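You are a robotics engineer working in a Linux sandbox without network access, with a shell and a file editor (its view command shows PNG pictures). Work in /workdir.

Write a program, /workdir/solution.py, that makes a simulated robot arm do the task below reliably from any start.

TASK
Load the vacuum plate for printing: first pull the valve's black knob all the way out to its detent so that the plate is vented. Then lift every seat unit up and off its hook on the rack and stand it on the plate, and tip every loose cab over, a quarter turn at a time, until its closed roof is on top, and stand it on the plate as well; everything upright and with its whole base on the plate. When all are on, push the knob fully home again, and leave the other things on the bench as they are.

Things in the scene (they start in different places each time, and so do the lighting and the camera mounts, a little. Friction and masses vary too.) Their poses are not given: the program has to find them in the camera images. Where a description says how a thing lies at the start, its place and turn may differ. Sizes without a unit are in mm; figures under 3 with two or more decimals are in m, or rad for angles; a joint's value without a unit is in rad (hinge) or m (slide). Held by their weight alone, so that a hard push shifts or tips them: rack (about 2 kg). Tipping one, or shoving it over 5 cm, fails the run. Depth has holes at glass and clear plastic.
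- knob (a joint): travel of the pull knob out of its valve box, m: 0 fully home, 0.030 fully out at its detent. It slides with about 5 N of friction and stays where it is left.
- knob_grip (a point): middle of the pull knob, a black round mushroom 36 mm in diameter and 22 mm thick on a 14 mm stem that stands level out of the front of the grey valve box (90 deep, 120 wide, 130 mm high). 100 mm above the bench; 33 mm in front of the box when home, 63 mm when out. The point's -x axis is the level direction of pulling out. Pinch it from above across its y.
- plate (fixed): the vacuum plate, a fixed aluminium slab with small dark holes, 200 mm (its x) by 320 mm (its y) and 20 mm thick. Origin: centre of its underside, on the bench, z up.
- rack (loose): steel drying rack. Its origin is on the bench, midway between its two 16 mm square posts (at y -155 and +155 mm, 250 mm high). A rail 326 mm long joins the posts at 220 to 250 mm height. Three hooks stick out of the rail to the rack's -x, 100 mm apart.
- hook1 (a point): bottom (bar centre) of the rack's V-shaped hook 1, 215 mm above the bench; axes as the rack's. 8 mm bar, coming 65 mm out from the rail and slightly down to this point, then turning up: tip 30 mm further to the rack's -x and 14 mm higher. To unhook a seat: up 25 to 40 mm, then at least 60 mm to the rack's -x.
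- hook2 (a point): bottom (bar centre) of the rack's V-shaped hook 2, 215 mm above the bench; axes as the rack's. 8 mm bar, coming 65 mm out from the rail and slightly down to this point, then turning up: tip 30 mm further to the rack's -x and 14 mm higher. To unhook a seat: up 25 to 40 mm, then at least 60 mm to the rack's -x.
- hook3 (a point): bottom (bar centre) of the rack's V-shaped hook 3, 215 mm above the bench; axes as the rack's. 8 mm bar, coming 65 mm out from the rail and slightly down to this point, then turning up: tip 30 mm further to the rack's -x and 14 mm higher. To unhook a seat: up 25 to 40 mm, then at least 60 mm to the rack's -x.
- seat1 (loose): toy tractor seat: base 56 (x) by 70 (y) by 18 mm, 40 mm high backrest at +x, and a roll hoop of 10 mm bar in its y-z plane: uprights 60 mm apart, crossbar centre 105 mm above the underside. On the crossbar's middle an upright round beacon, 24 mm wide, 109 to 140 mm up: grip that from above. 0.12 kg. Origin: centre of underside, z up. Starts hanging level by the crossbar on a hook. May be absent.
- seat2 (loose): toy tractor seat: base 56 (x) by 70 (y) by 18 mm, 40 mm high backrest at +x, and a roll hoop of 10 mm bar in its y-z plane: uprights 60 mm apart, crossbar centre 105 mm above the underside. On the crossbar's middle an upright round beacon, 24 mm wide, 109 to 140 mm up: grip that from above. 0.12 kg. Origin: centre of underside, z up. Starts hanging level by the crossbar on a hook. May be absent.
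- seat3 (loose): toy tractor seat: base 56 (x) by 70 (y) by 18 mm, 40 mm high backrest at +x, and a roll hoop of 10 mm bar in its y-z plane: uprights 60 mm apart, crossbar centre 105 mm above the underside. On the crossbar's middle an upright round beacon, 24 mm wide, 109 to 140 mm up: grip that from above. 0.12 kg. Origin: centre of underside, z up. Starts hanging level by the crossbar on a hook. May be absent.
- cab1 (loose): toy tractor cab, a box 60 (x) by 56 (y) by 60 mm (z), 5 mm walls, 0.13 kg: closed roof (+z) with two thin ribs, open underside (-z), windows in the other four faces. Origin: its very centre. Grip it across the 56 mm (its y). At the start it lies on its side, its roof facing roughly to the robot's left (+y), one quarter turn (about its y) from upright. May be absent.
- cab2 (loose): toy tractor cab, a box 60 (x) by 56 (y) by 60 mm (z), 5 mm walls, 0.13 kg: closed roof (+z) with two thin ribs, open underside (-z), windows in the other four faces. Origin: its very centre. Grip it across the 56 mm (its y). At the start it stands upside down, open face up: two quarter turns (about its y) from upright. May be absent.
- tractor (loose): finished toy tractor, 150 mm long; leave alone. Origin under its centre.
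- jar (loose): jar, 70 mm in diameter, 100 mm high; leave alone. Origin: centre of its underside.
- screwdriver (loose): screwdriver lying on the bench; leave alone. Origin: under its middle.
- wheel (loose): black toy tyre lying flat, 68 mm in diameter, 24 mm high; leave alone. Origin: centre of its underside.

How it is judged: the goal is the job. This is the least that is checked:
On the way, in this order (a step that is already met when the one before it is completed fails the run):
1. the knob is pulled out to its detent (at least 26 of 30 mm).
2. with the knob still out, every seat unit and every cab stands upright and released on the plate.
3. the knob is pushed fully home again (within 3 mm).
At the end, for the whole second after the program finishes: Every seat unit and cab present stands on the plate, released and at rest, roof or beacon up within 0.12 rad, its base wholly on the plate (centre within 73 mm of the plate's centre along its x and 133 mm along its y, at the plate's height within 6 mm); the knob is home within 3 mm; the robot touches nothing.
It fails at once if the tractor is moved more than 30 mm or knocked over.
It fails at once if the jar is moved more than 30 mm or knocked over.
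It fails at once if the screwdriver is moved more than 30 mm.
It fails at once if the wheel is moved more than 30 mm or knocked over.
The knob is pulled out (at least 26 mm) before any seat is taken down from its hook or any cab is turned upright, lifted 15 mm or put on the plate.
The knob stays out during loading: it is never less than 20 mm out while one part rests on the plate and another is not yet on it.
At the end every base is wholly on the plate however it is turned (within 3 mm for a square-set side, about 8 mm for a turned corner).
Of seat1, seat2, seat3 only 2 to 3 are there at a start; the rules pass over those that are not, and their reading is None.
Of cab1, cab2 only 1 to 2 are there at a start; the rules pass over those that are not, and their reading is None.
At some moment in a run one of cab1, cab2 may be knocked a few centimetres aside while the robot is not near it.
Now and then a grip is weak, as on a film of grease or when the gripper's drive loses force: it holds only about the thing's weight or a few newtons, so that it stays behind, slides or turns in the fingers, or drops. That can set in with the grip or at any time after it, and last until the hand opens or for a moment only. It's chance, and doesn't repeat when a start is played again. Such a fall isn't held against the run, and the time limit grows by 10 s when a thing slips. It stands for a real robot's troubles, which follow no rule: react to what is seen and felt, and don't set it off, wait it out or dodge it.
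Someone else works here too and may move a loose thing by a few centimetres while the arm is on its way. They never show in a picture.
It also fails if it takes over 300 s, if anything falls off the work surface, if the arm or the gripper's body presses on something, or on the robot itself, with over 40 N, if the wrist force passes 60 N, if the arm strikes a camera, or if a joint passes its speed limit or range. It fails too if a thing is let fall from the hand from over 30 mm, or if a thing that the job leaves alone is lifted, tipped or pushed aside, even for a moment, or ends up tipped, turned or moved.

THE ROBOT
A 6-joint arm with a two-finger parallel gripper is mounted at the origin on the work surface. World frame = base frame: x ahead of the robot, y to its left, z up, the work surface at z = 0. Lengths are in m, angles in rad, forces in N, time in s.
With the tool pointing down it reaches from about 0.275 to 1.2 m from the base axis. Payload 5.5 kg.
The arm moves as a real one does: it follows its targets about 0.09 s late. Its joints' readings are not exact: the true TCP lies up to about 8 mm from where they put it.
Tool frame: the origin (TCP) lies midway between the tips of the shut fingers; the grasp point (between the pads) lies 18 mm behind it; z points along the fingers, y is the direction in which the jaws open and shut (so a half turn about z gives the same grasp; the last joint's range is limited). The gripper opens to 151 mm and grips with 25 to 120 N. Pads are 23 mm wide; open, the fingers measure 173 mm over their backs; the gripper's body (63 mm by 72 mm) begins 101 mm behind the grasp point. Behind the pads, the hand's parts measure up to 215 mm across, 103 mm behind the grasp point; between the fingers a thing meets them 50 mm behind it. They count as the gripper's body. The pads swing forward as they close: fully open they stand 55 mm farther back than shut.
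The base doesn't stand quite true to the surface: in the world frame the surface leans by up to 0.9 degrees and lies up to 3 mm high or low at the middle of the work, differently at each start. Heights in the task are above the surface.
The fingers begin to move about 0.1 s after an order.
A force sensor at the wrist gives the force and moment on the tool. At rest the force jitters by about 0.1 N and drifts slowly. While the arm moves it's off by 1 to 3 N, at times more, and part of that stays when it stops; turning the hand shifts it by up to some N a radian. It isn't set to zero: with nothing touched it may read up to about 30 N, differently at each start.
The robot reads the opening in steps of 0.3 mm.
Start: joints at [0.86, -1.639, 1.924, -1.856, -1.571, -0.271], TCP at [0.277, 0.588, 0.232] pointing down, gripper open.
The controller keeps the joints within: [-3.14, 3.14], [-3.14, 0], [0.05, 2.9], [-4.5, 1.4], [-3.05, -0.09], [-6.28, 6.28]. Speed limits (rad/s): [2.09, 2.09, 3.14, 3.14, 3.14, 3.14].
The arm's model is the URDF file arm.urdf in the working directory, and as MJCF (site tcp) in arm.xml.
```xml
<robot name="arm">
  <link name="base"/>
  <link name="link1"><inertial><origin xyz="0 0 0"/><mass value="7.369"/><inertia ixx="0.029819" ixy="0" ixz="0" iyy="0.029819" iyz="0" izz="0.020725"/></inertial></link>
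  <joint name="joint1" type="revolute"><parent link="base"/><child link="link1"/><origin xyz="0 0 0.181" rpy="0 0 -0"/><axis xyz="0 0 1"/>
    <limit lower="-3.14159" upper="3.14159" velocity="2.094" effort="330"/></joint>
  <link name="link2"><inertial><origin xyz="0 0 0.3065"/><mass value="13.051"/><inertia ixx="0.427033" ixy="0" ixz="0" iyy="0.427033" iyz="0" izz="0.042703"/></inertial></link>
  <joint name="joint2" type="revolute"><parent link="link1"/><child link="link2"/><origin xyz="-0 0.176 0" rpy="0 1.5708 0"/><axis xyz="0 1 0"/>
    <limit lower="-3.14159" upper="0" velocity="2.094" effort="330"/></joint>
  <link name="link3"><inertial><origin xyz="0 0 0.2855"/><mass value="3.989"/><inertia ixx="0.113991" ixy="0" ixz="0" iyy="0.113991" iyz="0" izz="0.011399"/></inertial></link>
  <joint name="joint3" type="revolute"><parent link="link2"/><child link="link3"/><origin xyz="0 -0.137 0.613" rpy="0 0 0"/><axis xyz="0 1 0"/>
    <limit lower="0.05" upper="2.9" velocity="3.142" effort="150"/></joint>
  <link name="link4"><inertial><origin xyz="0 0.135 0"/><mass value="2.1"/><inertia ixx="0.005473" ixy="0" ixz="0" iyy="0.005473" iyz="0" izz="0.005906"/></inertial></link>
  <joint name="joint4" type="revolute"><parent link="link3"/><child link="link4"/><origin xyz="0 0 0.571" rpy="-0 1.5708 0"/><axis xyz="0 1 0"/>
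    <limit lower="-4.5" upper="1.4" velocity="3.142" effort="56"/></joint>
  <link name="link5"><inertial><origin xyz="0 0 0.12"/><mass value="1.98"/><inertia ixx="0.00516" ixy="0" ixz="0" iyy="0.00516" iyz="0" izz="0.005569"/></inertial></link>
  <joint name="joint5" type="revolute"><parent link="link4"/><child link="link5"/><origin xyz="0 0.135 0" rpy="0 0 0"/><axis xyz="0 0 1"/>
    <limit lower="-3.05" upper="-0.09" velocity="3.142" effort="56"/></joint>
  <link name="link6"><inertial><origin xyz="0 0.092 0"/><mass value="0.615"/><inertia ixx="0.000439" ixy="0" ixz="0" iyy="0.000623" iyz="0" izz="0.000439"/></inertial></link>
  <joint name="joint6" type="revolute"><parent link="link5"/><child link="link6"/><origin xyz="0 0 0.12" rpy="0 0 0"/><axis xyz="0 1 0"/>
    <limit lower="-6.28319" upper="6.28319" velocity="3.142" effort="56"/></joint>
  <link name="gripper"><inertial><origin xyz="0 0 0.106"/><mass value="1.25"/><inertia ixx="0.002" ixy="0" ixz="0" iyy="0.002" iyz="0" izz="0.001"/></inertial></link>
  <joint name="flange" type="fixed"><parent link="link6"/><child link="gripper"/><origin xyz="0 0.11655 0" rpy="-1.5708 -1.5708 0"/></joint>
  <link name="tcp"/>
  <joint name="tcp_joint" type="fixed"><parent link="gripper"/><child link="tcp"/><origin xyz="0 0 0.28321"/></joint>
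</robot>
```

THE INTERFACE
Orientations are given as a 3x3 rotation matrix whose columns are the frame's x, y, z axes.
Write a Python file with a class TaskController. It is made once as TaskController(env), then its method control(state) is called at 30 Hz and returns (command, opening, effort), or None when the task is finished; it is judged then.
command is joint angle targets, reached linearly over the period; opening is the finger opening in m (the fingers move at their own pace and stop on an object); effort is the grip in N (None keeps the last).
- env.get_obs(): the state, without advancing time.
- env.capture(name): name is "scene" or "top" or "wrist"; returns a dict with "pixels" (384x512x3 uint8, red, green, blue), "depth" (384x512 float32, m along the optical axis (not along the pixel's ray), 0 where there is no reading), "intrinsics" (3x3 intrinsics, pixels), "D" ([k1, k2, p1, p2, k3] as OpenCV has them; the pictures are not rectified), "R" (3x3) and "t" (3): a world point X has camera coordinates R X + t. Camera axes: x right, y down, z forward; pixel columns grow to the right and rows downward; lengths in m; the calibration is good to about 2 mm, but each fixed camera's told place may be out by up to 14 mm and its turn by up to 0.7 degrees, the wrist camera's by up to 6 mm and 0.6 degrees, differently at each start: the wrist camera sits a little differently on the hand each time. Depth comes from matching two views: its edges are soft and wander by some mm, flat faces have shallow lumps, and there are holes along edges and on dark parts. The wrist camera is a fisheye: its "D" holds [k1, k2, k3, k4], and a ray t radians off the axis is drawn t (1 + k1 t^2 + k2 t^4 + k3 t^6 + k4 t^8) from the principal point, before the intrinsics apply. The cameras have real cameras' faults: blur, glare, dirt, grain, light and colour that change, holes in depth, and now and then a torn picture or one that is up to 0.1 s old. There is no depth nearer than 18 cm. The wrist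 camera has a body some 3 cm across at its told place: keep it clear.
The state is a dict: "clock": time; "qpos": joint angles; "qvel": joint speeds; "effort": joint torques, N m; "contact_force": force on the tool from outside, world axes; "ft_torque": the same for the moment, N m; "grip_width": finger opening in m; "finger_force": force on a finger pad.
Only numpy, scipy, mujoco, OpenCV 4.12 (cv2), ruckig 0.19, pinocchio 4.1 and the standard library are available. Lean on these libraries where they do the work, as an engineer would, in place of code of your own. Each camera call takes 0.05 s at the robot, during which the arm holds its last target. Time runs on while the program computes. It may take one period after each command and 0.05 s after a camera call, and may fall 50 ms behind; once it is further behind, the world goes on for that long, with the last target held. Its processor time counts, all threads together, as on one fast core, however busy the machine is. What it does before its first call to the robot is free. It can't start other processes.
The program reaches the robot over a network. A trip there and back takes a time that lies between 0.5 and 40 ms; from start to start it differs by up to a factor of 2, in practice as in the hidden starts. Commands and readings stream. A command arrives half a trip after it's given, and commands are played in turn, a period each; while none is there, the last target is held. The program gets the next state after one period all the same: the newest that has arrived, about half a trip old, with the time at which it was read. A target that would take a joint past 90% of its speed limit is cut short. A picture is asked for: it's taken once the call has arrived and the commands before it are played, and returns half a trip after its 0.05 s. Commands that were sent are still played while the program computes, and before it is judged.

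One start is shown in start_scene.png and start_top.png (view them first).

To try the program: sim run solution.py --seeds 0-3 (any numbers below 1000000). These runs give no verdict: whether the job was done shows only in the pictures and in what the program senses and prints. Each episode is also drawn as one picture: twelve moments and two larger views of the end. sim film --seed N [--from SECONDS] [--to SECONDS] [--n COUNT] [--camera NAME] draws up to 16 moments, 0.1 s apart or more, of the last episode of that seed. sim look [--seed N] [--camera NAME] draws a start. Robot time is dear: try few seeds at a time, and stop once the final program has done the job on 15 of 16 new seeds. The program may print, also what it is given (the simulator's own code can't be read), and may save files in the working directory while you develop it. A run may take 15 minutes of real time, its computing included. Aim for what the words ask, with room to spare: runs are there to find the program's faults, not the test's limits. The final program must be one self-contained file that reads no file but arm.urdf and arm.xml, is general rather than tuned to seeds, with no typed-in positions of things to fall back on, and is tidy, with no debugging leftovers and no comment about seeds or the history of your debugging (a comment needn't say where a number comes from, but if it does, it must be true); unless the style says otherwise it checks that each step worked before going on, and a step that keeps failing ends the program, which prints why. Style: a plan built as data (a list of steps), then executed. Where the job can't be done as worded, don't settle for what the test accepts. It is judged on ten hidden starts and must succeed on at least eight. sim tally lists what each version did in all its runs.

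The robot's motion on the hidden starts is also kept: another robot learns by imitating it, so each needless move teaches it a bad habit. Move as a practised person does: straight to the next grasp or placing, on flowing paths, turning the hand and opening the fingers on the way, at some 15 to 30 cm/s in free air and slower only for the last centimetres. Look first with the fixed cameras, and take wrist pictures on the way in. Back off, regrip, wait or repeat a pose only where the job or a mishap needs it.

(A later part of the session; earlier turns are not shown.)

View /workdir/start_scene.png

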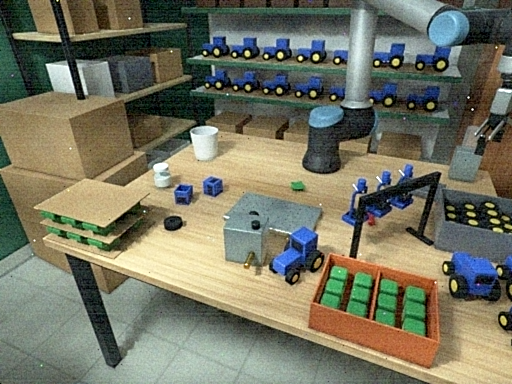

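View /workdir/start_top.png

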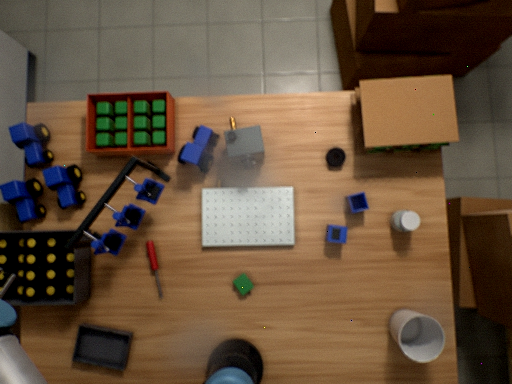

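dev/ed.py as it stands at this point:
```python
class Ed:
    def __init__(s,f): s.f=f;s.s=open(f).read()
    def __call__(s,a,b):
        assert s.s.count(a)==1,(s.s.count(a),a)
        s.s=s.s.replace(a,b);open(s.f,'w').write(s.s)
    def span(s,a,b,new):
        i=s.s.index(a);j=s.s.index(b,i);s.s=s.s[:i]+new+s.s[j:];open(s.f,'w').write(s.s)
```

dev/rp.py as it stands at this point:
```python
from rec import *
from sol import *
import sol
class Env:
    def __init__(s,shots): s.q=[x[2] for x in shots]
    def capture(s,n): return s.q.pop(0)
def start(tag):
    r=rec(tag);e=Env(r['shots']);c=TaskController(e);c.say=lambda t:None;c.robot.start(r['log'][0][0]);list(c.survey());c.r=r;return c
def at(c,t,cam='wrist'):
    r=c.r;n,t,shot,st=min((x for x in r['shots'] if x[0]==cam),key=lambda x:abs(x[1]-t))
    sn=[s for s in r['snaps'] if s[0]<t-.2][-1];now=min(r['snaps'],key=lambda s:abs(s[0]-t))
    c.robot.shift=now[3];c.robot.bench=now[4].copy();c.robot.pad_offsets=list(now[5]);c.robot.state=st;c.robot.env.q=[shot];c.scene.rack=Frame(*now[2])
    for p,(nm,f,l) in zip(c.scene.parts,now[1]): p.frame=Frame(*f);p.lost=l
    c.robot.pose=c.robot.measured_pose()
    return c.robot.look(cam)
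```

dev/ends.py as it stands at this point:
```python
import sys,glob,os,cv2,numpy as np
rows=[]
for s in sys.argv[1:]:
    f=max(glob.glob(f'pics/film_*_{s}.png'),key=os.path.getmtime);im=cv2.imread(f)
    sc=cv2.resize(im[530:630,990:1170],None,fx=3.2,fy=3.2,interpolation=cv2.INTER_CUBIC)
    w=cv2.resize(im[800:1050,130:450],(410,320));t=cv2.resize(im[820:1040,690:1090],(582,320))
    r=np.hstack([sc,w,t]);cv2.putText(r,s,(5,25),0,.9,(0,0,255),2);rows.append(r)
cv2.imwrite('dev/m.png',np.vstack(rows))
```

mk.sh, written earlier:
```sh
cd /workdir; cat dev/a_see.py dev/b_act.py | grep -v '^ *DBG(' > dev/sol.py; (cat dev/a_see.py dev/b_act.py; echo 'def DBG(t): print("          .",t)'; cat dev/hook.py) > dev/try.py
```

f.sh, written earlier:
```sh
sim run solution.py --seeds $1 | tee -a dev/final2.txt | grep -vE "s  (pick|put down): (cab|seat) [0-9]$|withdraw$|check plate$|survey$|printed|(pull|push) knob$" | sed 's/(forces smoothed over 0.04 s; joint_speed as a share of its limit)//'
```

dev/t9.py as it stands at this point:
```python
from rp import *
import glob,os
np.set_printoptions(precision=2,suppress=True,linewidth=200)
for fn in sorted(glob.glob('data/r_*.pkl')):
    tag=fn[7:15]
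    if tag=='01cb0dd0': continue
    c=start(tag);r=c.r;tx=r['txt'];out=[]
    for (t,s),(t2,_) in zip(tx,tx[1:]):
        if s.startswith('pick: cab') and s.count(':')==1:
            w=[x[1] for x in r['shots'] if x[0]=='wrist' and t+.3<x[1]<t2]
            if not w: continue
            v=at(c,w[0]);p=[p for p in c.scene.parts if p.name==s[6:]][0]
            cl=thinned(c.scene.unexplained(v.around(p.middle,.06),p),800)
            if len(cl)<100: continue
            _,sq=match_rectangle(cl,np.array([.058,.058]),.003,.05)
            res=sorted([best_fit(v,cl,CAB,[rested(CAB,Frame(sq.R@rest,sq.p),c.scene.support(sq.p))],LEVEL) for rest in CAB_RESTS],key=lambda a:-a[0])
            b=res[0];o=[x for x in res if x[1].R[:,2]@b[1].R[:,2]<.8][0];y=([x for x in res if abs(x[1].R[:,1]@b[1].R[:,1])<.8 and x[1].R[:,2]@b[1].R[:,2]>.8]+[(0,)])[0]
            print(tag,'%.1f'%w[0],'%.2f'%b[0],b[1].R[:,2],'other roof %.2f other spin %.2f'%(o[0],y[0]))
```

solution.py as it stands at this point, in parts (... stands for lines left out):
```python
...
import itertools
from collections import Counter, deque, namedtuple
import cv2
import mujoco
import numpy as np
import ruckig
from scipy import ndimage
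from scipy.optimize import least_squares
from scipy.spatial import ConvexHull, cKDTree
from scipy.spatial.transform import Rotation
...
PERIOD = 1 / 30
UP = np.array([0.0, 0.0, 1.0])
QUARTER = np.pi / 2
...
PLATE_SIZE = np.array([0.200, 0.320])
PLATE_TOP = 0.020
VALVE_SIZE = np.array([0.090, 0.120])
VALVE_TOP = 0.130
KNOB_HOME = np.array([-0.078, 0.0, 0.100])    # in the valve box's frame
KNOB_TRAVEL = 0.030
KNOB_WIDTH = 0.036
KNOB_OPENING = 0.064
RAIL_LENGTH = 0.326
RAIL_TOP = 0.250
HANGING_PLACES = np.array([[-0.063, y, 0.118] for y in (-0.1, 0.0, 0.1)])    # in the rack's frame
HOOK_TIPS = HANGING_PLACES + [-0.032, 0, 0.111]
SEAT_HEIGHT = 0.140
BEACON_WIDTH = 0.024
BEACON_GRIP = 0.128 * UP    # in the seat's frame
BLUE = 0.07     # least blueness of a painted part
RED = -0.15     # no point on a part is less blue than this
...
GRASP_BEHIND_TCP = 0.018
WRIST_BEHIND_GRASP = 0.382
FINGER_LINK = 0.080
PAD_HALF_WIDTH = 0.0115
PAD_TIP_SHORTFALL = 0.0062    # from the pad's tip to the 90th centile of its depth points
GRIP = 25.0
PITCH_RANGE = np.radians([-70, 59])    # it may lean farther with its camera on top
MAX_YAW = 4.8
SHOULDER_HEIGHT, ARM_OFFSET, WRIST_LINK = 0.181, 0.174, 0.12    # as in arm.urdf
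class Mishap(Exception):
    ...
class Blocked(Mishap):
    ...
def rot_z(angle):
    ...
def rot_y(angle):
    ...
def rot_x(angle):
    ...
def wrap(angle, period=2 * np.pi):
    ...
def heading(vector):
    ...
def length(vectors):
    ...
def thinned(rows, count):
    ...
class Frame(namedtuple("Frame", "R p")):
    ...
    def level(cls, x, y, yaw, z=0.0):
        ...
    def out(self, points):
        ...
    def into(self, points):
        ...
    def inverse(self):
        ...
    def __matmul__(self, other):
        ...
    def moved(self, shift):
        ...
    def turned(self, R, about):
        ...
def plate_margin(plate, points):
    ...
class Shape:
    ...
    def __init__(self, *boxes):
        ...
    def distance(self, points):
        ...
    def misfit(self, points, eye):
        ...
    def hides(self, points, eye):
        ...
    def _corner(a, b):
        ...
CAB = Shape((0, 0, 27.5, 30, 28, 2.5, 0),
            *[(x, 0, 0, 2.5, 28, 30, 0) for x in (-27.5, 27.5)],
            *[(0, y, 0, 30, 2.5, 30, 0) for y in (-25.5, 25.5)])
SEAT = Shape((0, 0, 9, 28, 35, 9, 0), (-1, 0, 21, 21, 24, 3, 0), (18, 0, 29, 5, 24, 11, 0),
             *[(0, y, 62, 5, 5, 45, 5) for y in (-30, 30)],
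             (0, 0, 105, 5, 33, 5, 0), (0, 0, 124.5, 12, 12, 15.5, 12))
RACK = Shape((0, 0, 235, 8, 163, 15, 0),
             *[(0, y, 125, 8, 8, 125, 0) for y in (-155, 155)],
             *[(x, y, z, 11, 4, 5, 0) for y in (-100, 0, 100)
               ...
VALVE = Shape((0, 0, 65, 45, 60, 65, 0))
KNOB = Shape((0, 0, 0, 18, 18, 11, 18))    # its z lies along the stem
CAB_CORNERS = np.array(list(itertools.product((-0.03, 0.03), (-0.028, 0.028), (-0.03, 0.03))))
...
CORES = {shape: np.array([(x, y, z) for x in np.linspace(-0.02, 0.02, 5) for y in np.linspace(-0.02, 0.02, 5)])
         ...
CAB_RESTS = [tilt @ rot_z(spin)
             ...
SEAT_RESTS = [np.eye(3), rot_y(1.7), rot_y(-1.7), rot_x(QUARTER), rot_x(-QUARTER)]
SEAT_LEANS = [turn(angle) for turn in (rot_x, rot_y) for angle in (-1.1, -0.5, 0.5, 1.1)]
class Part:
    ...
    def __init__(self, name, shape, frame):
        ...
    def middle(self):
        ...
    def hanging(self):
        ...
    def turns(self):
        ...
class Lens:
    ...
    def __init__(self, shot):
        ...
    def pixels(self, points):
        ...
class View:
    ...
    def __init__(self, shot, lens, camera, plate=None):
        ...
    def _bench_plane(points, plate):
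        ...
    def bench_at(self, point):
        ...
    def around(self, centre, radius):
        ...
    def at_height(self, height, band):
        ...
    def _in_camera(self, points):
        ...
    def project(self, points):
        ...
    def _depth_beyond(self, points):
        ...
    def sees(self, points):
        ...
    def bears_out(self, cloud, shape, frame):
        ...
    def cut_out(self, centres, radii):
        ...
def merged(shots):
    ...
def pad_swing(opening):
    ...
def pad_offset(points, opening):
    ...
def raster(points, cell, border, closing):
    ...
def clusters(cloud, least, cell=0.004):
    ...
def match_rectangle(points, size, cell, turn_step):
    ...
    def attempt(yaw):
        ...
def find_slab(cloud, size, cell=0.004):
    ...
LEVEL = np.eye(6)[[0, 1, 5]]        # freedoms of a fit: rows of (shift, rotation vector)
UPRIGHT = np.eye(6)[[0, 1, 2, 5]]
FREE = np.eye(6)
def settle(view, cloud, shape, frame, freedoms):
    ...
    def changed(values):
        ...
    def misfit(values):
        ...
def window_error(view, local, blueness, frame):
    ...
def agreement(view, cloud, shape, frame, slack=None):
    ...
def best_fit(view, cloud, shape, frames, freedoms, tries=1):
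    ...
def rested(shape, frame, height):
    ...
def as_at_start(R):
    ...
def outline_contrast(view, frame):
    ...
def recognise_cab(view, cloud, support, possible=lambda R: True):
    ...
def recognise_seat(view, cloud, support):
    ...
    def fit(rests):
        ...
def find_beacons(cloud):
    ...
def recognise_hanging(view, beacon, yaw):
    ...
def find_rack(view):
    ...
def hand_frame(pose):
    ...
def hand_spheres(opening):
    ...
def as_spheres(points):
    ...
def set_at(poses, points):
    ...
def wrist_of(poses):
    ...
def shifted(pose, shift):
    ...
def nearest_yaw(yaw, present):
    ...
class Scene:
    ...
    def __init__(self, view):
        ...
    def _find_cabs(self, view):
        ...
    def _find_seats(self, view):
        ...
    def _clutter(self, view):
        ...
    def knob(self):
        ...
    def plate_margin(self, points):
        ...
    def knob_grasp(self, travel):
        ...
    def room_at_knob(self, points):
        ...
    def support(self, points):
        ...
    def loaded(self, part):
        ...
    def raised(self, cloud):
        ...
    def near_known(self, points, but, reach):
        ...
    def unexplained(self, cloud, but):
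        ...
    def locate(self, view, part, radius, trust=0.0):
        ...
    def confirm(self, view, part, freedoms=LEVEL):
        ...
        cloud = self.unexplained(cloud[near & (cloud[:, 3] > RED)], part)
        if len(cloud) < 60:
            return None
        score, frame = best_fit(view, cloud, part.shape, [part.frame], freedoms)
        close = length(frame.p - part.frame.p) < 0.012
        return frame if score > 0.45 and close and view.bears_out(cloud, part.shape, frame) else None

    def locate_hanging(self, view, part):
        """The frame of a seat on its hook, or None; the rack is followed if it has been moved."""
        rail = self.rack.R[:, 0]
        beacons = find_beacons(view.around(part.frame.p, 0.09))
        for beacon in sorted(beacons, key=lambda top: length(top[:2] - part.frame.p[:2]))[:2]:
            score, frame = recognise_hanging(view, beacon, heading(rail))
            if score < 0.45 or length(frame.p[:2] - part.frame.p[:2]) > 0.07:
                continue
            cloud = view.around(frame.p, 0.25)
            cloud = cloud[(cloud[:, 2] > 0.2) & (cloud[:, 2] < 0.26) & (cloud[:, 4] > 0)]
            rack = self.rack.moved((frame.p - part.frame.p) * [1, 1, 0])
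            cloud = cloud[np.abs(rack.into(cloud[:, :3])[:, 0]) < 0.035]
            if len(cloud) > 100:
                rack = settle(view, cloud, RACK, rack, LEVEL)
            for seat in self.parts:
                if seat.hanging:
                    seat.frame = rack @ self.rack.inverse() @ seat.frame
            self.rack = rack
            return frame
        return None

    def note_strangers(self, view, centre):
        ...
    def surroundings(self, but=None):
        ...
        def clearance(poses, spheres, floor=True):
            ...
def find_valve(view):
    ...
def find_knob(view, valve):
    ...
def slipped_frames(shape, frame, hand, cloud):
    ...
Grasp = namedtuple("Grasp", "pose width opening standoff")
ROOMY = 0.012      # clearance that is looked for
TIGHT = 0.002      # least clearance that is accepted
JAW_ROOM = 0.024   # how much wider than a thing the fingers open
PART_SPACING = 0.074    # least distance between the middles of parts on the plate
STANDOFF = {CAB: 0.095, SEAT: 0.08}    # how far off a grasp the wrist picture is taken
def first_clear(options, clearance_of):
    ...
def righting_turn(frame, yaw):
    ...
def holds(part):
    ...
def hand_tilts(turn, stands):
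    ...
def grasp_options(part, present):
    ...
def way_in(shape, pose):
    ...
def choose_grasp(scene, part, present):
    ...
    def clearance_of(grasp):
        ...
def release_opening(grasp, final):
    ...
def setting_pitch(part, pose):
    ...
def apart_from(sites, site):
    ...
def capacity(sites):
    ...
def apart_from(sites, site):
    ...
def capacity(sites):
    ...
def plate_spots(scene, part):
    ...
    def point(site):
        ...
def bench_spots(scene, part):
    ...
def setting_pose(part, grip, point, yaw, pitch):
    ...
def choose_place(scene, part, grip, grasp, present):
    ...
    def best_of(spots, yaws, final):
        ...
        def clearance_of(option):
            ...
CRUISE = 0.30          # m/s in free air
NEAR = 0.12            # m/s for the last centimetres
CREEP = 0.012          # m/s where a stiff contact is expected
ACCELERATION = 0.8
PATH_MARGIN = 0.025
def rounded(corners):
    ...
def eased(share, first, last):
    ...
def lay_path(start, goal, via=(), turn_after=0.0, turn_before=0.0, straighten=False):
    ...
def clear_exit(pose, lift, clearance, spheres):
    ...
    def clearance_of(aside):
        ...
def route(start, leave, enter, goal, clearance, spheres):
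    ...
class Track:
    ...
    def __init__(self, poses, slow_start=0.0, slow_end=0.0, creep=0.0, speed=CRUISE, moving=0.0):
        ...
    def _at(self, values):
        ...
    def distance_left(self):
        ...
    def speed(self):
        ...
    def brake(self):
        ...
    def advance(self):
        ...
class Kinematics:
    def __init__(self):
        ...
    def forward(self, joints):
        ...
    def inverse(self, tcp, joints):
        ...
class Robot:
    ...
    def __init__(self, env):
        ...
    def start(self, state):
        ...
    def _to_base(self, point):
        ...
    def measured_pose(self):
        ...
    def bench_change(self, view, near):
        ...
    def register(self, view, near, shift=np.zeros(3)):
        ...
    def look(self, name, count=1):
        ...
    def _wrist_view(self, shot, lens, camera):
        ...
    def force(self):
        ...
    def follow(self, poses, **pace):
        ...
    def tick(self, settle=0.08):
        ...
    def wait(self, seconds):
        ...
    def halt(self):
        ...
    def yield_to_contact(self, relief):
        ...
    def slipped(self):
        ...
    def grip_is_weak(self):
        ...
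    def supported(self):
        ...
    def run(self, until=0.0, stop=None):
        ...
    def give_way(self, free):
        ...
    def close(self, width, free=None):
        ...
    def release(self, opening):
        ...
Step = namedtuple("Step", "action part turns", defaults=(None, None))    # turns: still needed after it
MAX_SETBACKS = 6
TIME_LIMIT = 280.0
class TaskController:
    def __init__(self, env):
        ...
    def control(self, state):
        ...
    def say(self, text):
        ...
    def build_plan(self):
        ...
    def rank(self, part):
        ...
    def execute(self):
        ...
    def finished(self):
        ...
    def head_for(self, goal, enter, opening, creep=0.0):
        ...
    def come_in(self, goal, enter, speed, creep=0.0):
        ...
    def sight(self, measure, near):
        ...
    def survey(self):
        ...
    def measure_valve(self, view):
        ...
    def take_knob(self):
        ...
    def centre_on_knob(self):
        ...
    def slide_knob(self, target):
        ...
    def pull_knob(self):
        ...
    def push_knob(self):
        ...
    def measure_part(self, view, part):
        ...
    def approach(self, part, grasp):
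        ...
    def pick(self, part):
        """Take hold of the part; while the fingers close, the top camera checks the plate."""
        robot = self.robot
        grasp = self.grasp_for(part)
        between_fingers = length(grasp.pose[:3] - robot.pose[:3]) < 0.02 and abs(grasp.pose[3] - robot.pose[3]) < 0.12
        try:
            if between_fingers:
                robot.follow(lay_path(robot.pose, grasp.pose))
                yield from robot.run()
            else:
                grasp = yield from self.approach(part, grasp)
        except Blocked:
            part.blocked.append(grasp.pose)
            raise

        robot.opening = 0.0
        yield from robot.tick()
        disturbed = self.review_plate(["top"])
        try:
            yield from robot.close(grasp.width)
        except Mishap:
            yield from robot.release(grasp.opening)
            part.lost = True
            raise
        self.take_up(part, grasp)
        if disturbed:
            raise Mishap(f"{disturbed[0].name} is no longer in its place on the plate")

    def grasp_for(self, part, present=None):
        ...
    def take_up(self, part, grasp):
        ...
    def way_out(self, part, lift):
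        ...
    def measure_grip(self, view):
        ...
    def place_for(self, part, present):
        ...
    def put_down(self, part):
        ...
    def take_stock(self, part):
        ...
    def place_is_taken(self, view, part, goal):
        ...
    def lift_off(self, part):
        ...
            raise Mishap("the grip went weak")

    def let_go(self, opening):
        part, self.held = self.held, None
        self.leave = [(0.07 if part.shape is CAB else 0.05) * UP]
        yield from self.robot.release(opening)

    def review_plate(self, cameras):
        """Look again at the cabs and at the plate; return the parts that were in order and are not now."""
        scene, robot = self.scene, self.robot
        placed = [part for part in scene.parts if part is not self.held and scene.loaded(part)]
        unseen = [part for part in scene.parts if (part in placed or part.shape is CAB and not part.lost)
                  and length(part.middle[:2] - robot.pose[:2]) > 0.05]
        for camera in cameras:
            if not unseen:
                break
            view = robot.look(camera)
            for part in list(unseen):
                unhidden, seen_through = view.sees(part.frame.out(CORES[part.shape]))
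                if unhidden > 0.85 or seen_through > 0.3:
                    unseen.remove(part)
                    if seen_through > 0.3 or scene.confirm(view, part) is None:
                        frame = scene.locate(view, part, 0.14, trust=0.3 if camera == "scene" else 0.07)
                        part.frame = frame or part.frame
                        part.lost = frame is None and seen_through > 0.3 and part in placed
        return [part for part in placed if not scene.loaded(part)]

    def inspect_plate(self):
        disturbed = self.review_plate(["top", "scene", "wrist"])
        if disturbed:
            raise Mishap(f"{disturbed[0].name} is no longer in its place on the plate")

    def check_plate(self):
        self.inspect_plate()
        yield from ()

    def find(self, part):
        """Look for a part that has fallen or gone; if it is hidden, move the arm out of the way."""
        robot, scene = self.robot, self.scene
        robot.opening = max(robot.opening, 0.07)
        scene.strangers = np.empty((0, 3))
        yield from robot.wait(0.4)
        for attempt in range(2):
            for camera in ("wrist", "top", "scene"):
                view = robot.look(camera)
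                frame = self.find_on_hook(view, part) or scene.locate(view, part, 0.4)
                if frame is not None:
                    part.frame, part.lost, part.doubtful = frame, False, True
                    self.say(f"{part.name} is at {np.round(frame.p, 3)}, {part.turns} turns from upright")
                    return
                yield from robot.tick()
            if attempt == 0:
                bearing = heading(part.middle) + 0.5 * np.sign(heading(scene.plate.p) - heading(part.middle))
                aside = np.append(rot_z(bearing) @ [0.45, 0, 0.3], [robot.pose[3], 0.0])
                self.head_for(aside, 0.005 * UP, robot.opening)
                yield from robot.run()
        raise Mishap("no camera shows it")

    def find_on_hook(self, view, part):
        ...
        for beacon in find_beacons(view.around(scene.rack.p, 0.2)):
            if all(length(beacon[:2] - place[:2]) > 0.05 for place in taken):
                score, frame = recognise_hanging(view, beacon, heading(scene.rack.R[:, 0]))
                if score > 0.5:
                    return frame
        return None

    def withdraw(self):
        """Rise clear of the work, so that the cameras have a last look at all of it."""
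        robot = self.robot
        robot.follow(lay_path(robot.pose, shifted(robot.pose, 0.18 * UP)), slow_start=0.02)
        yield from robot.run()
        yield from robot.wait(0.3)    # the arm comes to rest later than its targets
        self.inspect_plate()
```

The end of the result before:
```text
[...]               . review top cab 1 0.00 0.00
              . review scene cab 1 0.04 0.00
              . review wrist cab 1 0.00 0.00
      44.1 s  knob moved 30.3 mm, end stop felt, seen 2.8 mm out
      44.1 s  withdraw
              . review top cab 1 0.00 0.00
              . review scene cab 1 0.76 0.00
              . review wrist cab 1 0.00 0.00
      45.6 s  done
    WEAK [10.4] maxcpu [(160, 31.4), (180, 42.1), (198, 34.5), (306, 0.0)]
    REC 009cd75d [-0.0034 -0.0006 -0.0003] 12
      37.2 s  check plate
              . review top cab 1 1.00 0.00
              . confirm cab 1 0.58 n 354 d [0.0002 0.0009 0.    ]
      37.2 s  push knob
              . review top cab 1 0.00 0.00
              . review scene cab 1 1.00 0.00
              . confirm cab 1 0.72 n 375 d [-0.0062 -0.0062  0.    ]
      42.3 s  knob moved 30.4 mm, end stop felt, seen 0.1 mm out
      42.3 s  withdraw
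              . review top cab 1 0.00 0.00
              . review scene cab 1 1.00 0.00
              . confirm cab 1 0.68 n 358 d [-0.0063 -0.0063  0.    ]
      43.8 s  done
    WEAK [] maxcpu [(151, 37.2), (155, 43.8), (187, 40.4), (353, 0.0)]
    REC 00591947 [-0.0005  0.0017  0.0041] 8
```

```bash
cd /workdir/dev; cat > e.py <<'E'
from ed import *
R=Ed('b_act.py')
R.span("    def review_plate(","    def find(self",'''    def review_plate(self, cameras):
        """Look again at the cabs and at the plate; return the cabs on it that no camera shows.

        It is a mishap if a part was in order on the plate and is not now.
        """
        scene, robot = self.scene, self.robot
        placed = [part for part in scene.parts if part is not self.held and scene.loaded(part)]
        unseen = [part for part in scene.parts if (part in placed or part.shape is CAB and not part.lost)
                  and length(part.middle[:2] - robot.pose[:2]) > 0.05]
        for camera in cameras:
            if unseen:
                view = robot.look(camera)
                trust = 0.3 if camera == "scene" else 0.07
                unseen = [part for part in unseen if not scene.review(view, part, trust)]
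        return [part for part in placed if not scene.loaded(part)], [part for part in unseen if part.shape is CAB]

    def inspect_plate(self):
        """Make sure that nothing has left its place; say whether every cab could be seen."""
        disturbed, hidden = self.review_plate(["top", "scene", "wrist"])
        if disturbed:
            raise Mishap(f"{disturbed[0].name} is no longer in its place on the plate")
        return not hidden

    def stand_aside(self, point, swing):
        """Take the arm out of the top camera's view of the point, by this angle about the base."""
        robot = self.robot
        aside = rot_z(heading(point) + swing) @ [0.5, 0, 0.27]
        self.head_for(np.append(aside, [robot.pose[3], 0.0]), 0.005 * UP, robot.opening)
        yield from robot.run()
        yield from robot.wait(0.2)    # the arm comes to rest later than its targets

    def withdraw(self):
        """Leave the plate on the side away from the rack, and look at all that is on it."""
        plate = self.scene.plate.p
        yield from self.stand_aside(plate, 0.7 * np.sign(heading(plate) - heading(self.scene.rack.p)))
        if not self.inspect_plate():
            raise Mishap("no camera shows every cab")

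    def check_plate(self):
        if not self.inspect_plate():
            yield from self.withdraw()

''')
R('''        """Look again at the cabs and at the plate; return the cabs on it that no camera shows.

        It is a mishap if a part was in order on the plate and is not now.
        """''','''        """Look again at the cabs and at the plate.

        Returns the parts that were in order and are not now, and the cabs that no camera shows.
        """''')
R('disturbed = self.review_plate(["top"])','disturbed, _ = self.review_plate(["top"])')
R.span("                bearing = heading(part.middle)",'        raise Mishap("no camera shows it")','''                yield from self.stand_aside(part.middle, 0.6 * np.sign(heading(scene.plate.p) - heading(part.middle)))
''')
s=R.s;i=s.index('\n    def withdraw(self):\n        """Rise clear');R.s=s[:i];open(R.f,'w').write(R.s)
R('''    def locate_hanging(''','''    def review(self, view, part, trust):
        """Follow a resting part if the view shows it to have moved; say whether the view settles the matter."""
        unhidden, seen_through = view.sees(part.frame.out(CORES[part.shape]))
        DBG(f"review {part.name} {unhidden:.2f} {seen_through:.2f}")
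        gone = seen_through > 0.3
        if unhidden < (0.35 if part.shape is CAB else 0.85) and not gone:
            return False
        if not gone and self.confirm(view, part) is not None:
            return True
        frame = self.locate(view, part, 0.14, trust)
        if frame is not None:
            part.frame = frame
        elif gone and self.loaded(part):
            part.lost = True
        return frame is not None or part.lost

    def locate_hanging(''')
E
python3 e.py; cd ..; sh dev/mk.sh; tail -30 dev/sol.py; cat > dev/t13.py <<'E'
from rp import *
import glob,time
for fn in sorted(glob.glob('data/r_*.pkl')):
    tag=fn[7:15]
    try: c=start(tag)
    except Exception as e: continue
    tc=[t for t,s in c.r['txt'] if s=='check plate']
    if not tc: continue
    out=[]
    for n,t,_,_ in c.r['shots']:
        if t>=tc[0]-.01 and (n!='wrist' or abs(t-tc[0])<.05):
            v=at(c,t,n);sn=[s for s in c.r['snaps'] if s[0]<t-.02][-1]
            for p,(nm,f,l) in zip(c.scene.parts,sn[1]):
                if p.shape is CAB:
                    p.frame=Frame(*f);p.lost=False;p0=p.frame.p;ok=c.scene.review(v,p,.3 if n=='scene' else .07);out.append(f'{t-tc[0]:.0f}{n[0]}:'+('L' if p.lost else 'Y' if ok else '-')+('%d'%(length(p.frame.p-p0)*1e3) if length(p.frame.p-p0)>0 else ''))
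    print(tag,*out)
E
python3 dev/t13.py
```

```text
    def find(self, part):
        """Look for a part that has fallen or gone; if it is hidden, move the arm out of the way."""
        robot, scene = self.robot, self.scene
        robot.opening = max(robot.opening, 0.07)
        scene.strangers = np.empty((0, 3))
        yield from robot.wait(0.4)
        for attempt in range(2):
            for camera in ("wrist", "top", "scene"):
                view = robot.look(camera)
                frame = self.find_on_hook(view, part) or scene.locate(view, part, 0.4)
                if frame is not None:
                    part.frame, part.lost, part.doubtful = frame, False, True
                    self.say(f"{part.name} is at {np.round(frame.p, 3)}, {part.turns} turns from upright")
                    return
                yield from robot.tick()
            if attempt == 0:
                yield from self.stand_aside(part.middle, 0.6 * np.sign(heading(scene.plate.p) - heading(part.middle)))
        raise Mishap("no camera shows it")

    def find_on_hook(self, view, part):
        if part.shape is not SEAT:
            return None
        scene = self.scene
        taken = [seat.frame.p for seat in scene.parts if seat.hanging and not seat.lost]
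        for beacon in find_beacons(view.around(scene.rack.p, 0.2)):
            if all(length(beacon[:2] - place[:2]) > 0.05 for place in taken):
                score, frame = recognise_hanging(view, beacon, heading(scene.rack.R[:, 0]))
                if score > 0.5:
                    return frame
        return None
00531921 0w:- 0w:- 0t:- 0t:- 0w:- 0w:- 5t:Y 5t:Y 8t:Y 8t:Y
00591947 0w:- 0t:Y 0s:Y 3t:- 3s:Y 7t:- 7s:Y
00872bf5 0w:- 0t:Y 0w:- 3t:Y 6t:-
009cd75d 0w:Y 0t:Y 0s:Y 3t:- 3s:L 4t:- 4s:L 6t:Y72 8t:- 8s:- 11t:- 11s:- 14t:- 14s:-
00a7d519 0w:- 0t:Y 3t:Y 6t:Y
014cb7d2 0w:- 0w:- 0t:Y 0t:Y 0w:- 0w:- 3t:- 3t:- 6t:- 6t:-
01562bcf 0w:- 0w:- 0t:- 0t:- 3t:Y 3t:Y 5t:Y 5t:Y
01b65dbb 0w:Y 0w:Y 0t:Y 0t:Y 3t:- 3t:- 6t:Y 6t:-
01cb0dd0 0w:- 0t:- 3t:Y 7t:Y
01fe1d58 0w:- 0t:Y 3t:- 6t:-
020a1884 0w:Y 0t:Y 0w:Y 3t:- 7t:- 14t:- 16t:- 19t:- 23t:-
0353fba9 0w:- 0t:- 0s:- 0w:- 3t:- 3s:- 6t:- 6s:-
036c68e4 0w:Y 0t:Y 3t:Y 6t:Y
04261972 0w:Y 0w:Y 0t:Y 0t:Y 3t:- 3t:Y6 6t:- 6t:Y
```

```bash
cd /workdir; cp dev/sol.py solution.py; awk 'length>120' solution.py; mv dev/final2.txt dev/final2_old.txt; sh dev/f.sh 101,110,111,112,113; python3 dev/ends.py 101 110 111 112 113
```

View /workdir/dev/m.png

```text
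seed 101: ran (56.81 s, 0.23 s of it while the program computed)
  peaks : {'wrist_N': 21.29, 'joint_speed': 0.68}; upsets: ['cab2 knocked at 34.5 s']
       0.0 s  found cab 1 (2 turns), seat 1 (0 turns), seat 2 (0 turns), seat 3 (0 turns)
       6.7 s  knob moved 29.9 mm, end stop felt, seen 29.3 mm out
      13.6 s  put down: cab 1: the grip went weak
      13.6 s  find: cab 1
      14.0 s  cab 1 is at [ 0.376 -0.248  0.03 ], 2 turns from upright
      21.1 s  put down: cab 1: the grip faltered
      38.9 s  pick: seat 3: cab 1 is no longer in its place on the plate
      53.4 s  knob moved 30.2 mm, end stop felt, seen -0.3 mm out
      55.3 s  done
seed 110: ran (50.39 s, 0.11 s of it while the program computed)
  peaks : {'wrist_N': 20.56, 'joint_speed': 0.62}
       0.0 s  found cab 1 (1 turns), cab 2 (2 turns), seat 1 (0 turns), seat 2 (0 turns)
       7.2 s  knob moved 29.2 mm, end stop felt, seen 28.8 mm out
      24.8 s  put down: cab 1: it now needs 1 more quarter turns, not 0
      46.9 s  knob moved 30.3 mm, end stop felt, seen -0.0 mm out
      49.0 s  done
seed 111: ran (68.65 s, 0.31 s of it while the program computed)
  peaks : {'wrist_N': 20.47, 'joint_speed': 0.75}; upsets: ['cab1 knocked at 16.9 s']
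       0.0 s  found cab 1 (1 turns), cab 2 (2 turns), seat 1 (0 turns), seat 2 (0 turns)
       7.0 s  knob moved 28.9 mm, end stop felt, seen 28.3 mm out
      26.7 s  put down: cab 1: it now needs 1 more quarter turns, not 0
      31.4 s  put down: cab 1: it does not stand on the plate
      40.1 s  put down: cab 1: it now needs 1 more quarter turns, not 0
      64.1 s  knob moved 30.3 mm, end stop felt, seen 0.1 mm out
      67.1 s  done
seed 112: ran (53.3 s, 0.16 s of it while the program computed)
  peaks : {'wrist_N': 18.43, 'joint_speed': 0.64}; upsets: ['cab2 knocked at 35.3 s']
       0.0 s  found cab 1 (2 turns), seat 1 (0 turns), seat 2 (0 turns), seat 3 (0 turns)
       6.7 s  knob moved 29.4 mm, end stop felt, seen 28.9 mm out
      35.9 s  pick: seat 3: cab 1 is no longer in its place on the plate
      49.9 s  knob moved 30.3 mm, end stop felt, seen 0.0 mm out
      51.8 s  done
seed 113: ran (48.88 s, 0.11 s of it while the program computed)
  peaks : {'wrist_N': 21.01, 'joint_speed': 0.71}
       0.0 s  found cab 1 (2 turns), cab 2 (1 turns), seat 1 (0 turns), seat 2 (0 turns)
       7.1 s  knob moved 30.3 mm, end stop felt, seen 30.0 mm out
      45.4 s  knob moved 30.3 mm, end stop felt, seen -0.3 mm out
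      47.4 s  done
seed 101 drawn, picture: /workdir/pics/film_98_101.png
seed 110 drawn, picture: /workdir/pics/film_98_110.png
seed 111 drawn, picture: /workdir/pics/film_98_111.png
seed 112 drawn, picture: /workdir/pics/film_98_112.png
seed 113 drawn, picture: /workdir/pics/film_98_113.png
5 run
```

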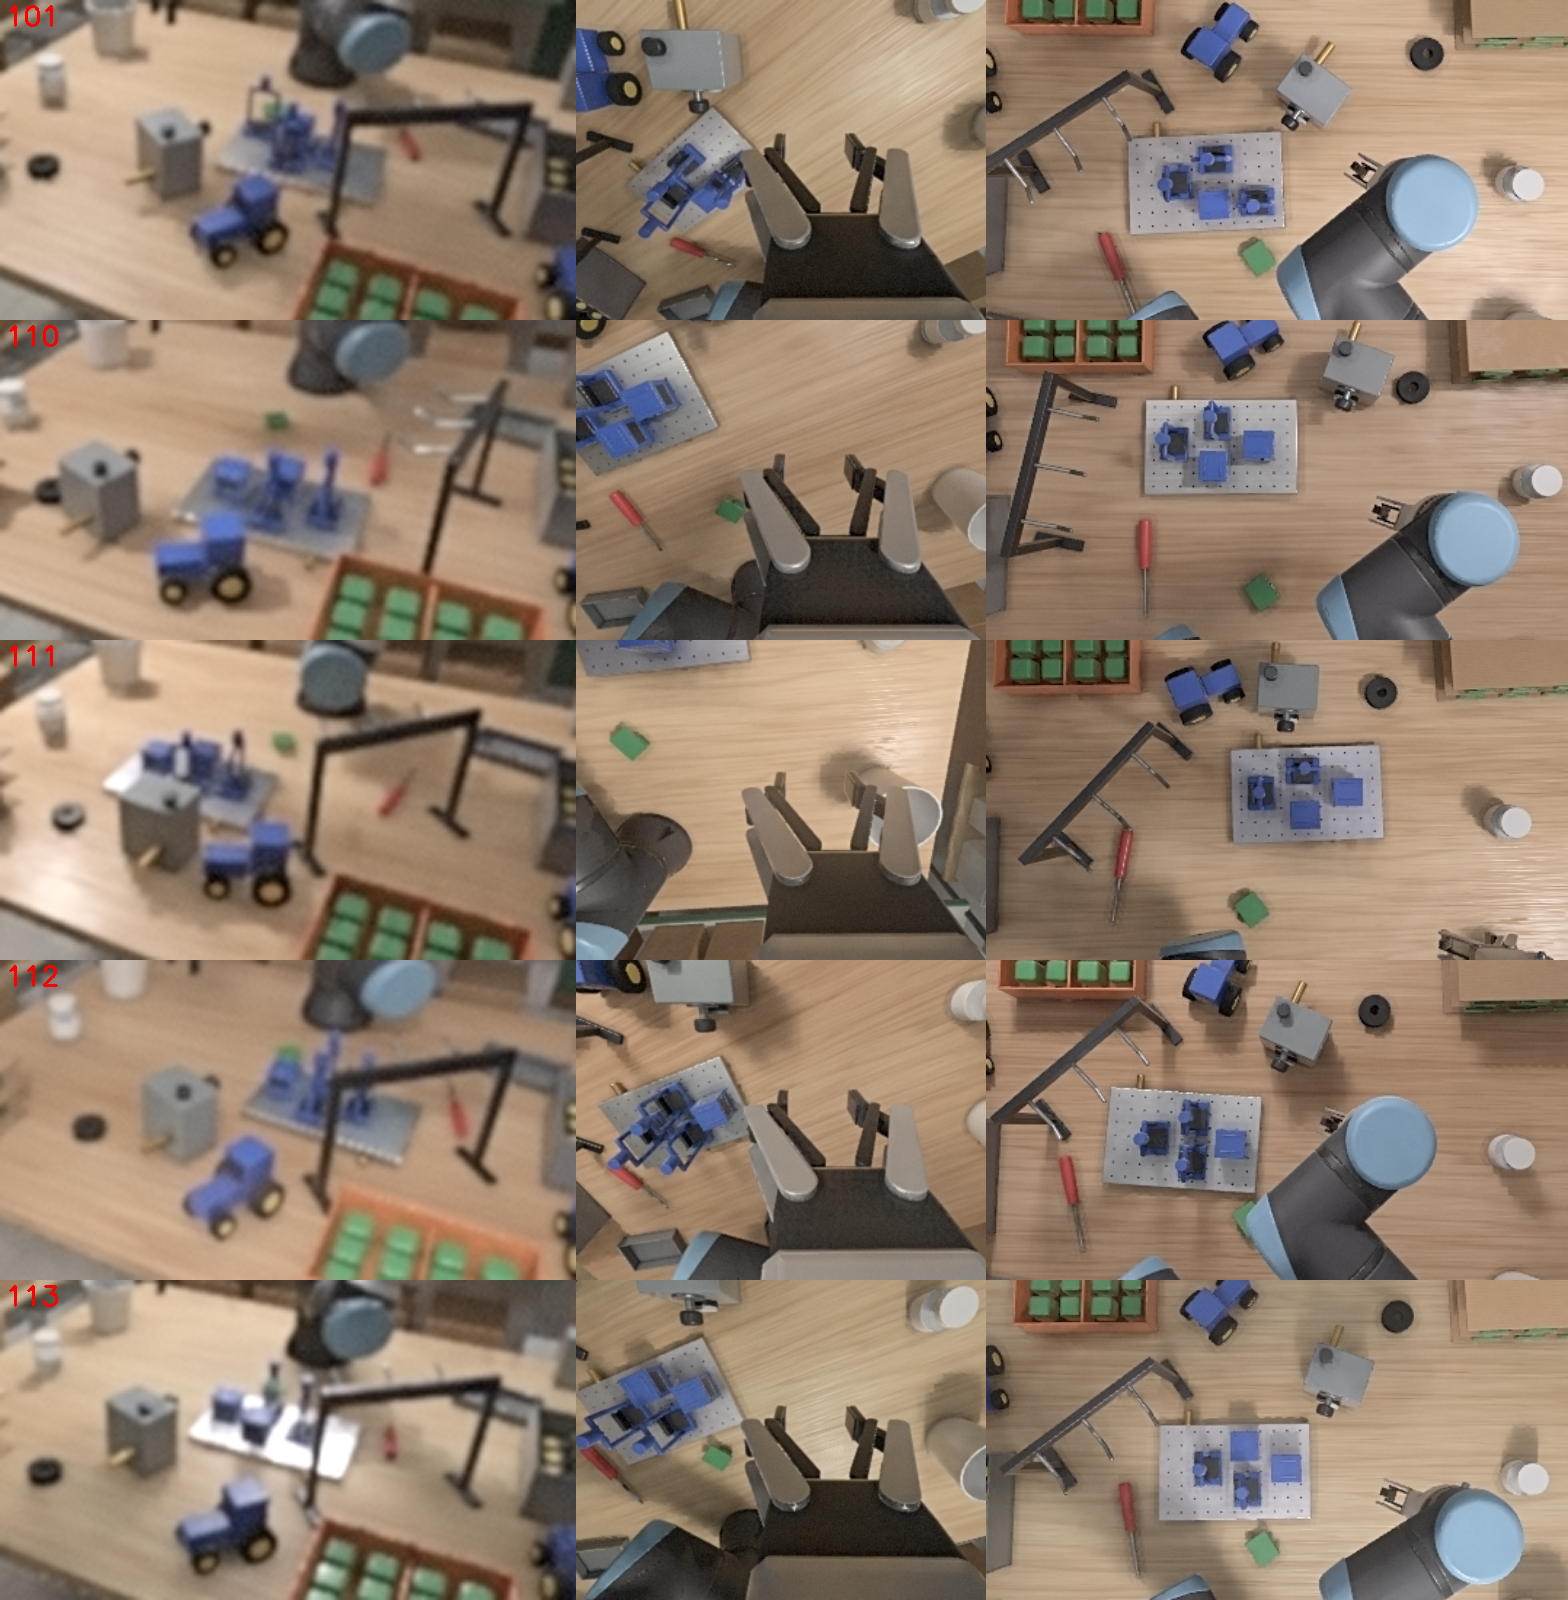

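```bash
cd /workdir; sed -n '/^seed 110/,/^seed 112/p' dev/final2.txt | grep -E "^seed| cab "; sim film --seed 111 --from 16 --to 44 --n 16 --camera top;  sim film --seed 110 --from 18 --to 30 --n 9 --camera top
```

```text
seed 110: ran (50.39 s, 0.11 s of it while the program computed)
       0.0 s  found cab 1 (1 turns), cab 2 (2 turns), seat 1 (0 turns), seat 2 (0 turns)
       7.2 s  pick: cab 2
      10.4 s  put down: cab 2
      13.1 s  pick: cab 2
      15.1 s  put down: cab 2
      19.3 s  pick: cab 1
      22.9 s  put down: cab 1
      24.8 s  put down: cab 1: it now needs 1 more quarter turns, not 0
      24.8 s  pick: cab 1
      26.2 s  put down: cab 1
seed 111: ran (68.65 s, 0.31 s of it while the program computed)
       0.0 s  found cab 1 (1 turns), cab 2 (2 turns), seat 1 (0 turns), seat 2 (0 turns)
       7.0 s  pick: cab 2
      10.7 s  put down: cab 2
      13.4 s  pick: cab 2
      15.4 s  put down: cab 2
      18.9 s  pick: cab 1
      23.6 s  put down: cab 1
      26.7 s  put down: cab 1: it now needs 1 more quarter turns, not 0
      26.7 s  pick: cab 1
      27.9 s  put down: cab 1
      31.4 s  put down: cab 1: it does not stand on the plate
      31.4 s  pick: cab 1
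      36.8 s  put down: cab 1
      40.1 s  put down: cab 1: it now needs 1 more quarter turns, not 0
      40.1 s  pick: cab 1
      42.1 s  put down: cab 1
seed 112: ran (53.3 s, 0.16 s of it while the program computed)
seed 110 drawn, picture: /workdir/pics/film_98_110.png
seed 111 drawn, picture: /workdir/pics/film_98_111.png
seed 112 drawn, picture: /workdir/pics/film_98_112.png
picture: /workdir/pics/part_11_111.png
picture: /workdir/pics/part_12_110.png
```

View /workdir/pics/part_11_111.png

View /workdir/pics/part_12_110.png

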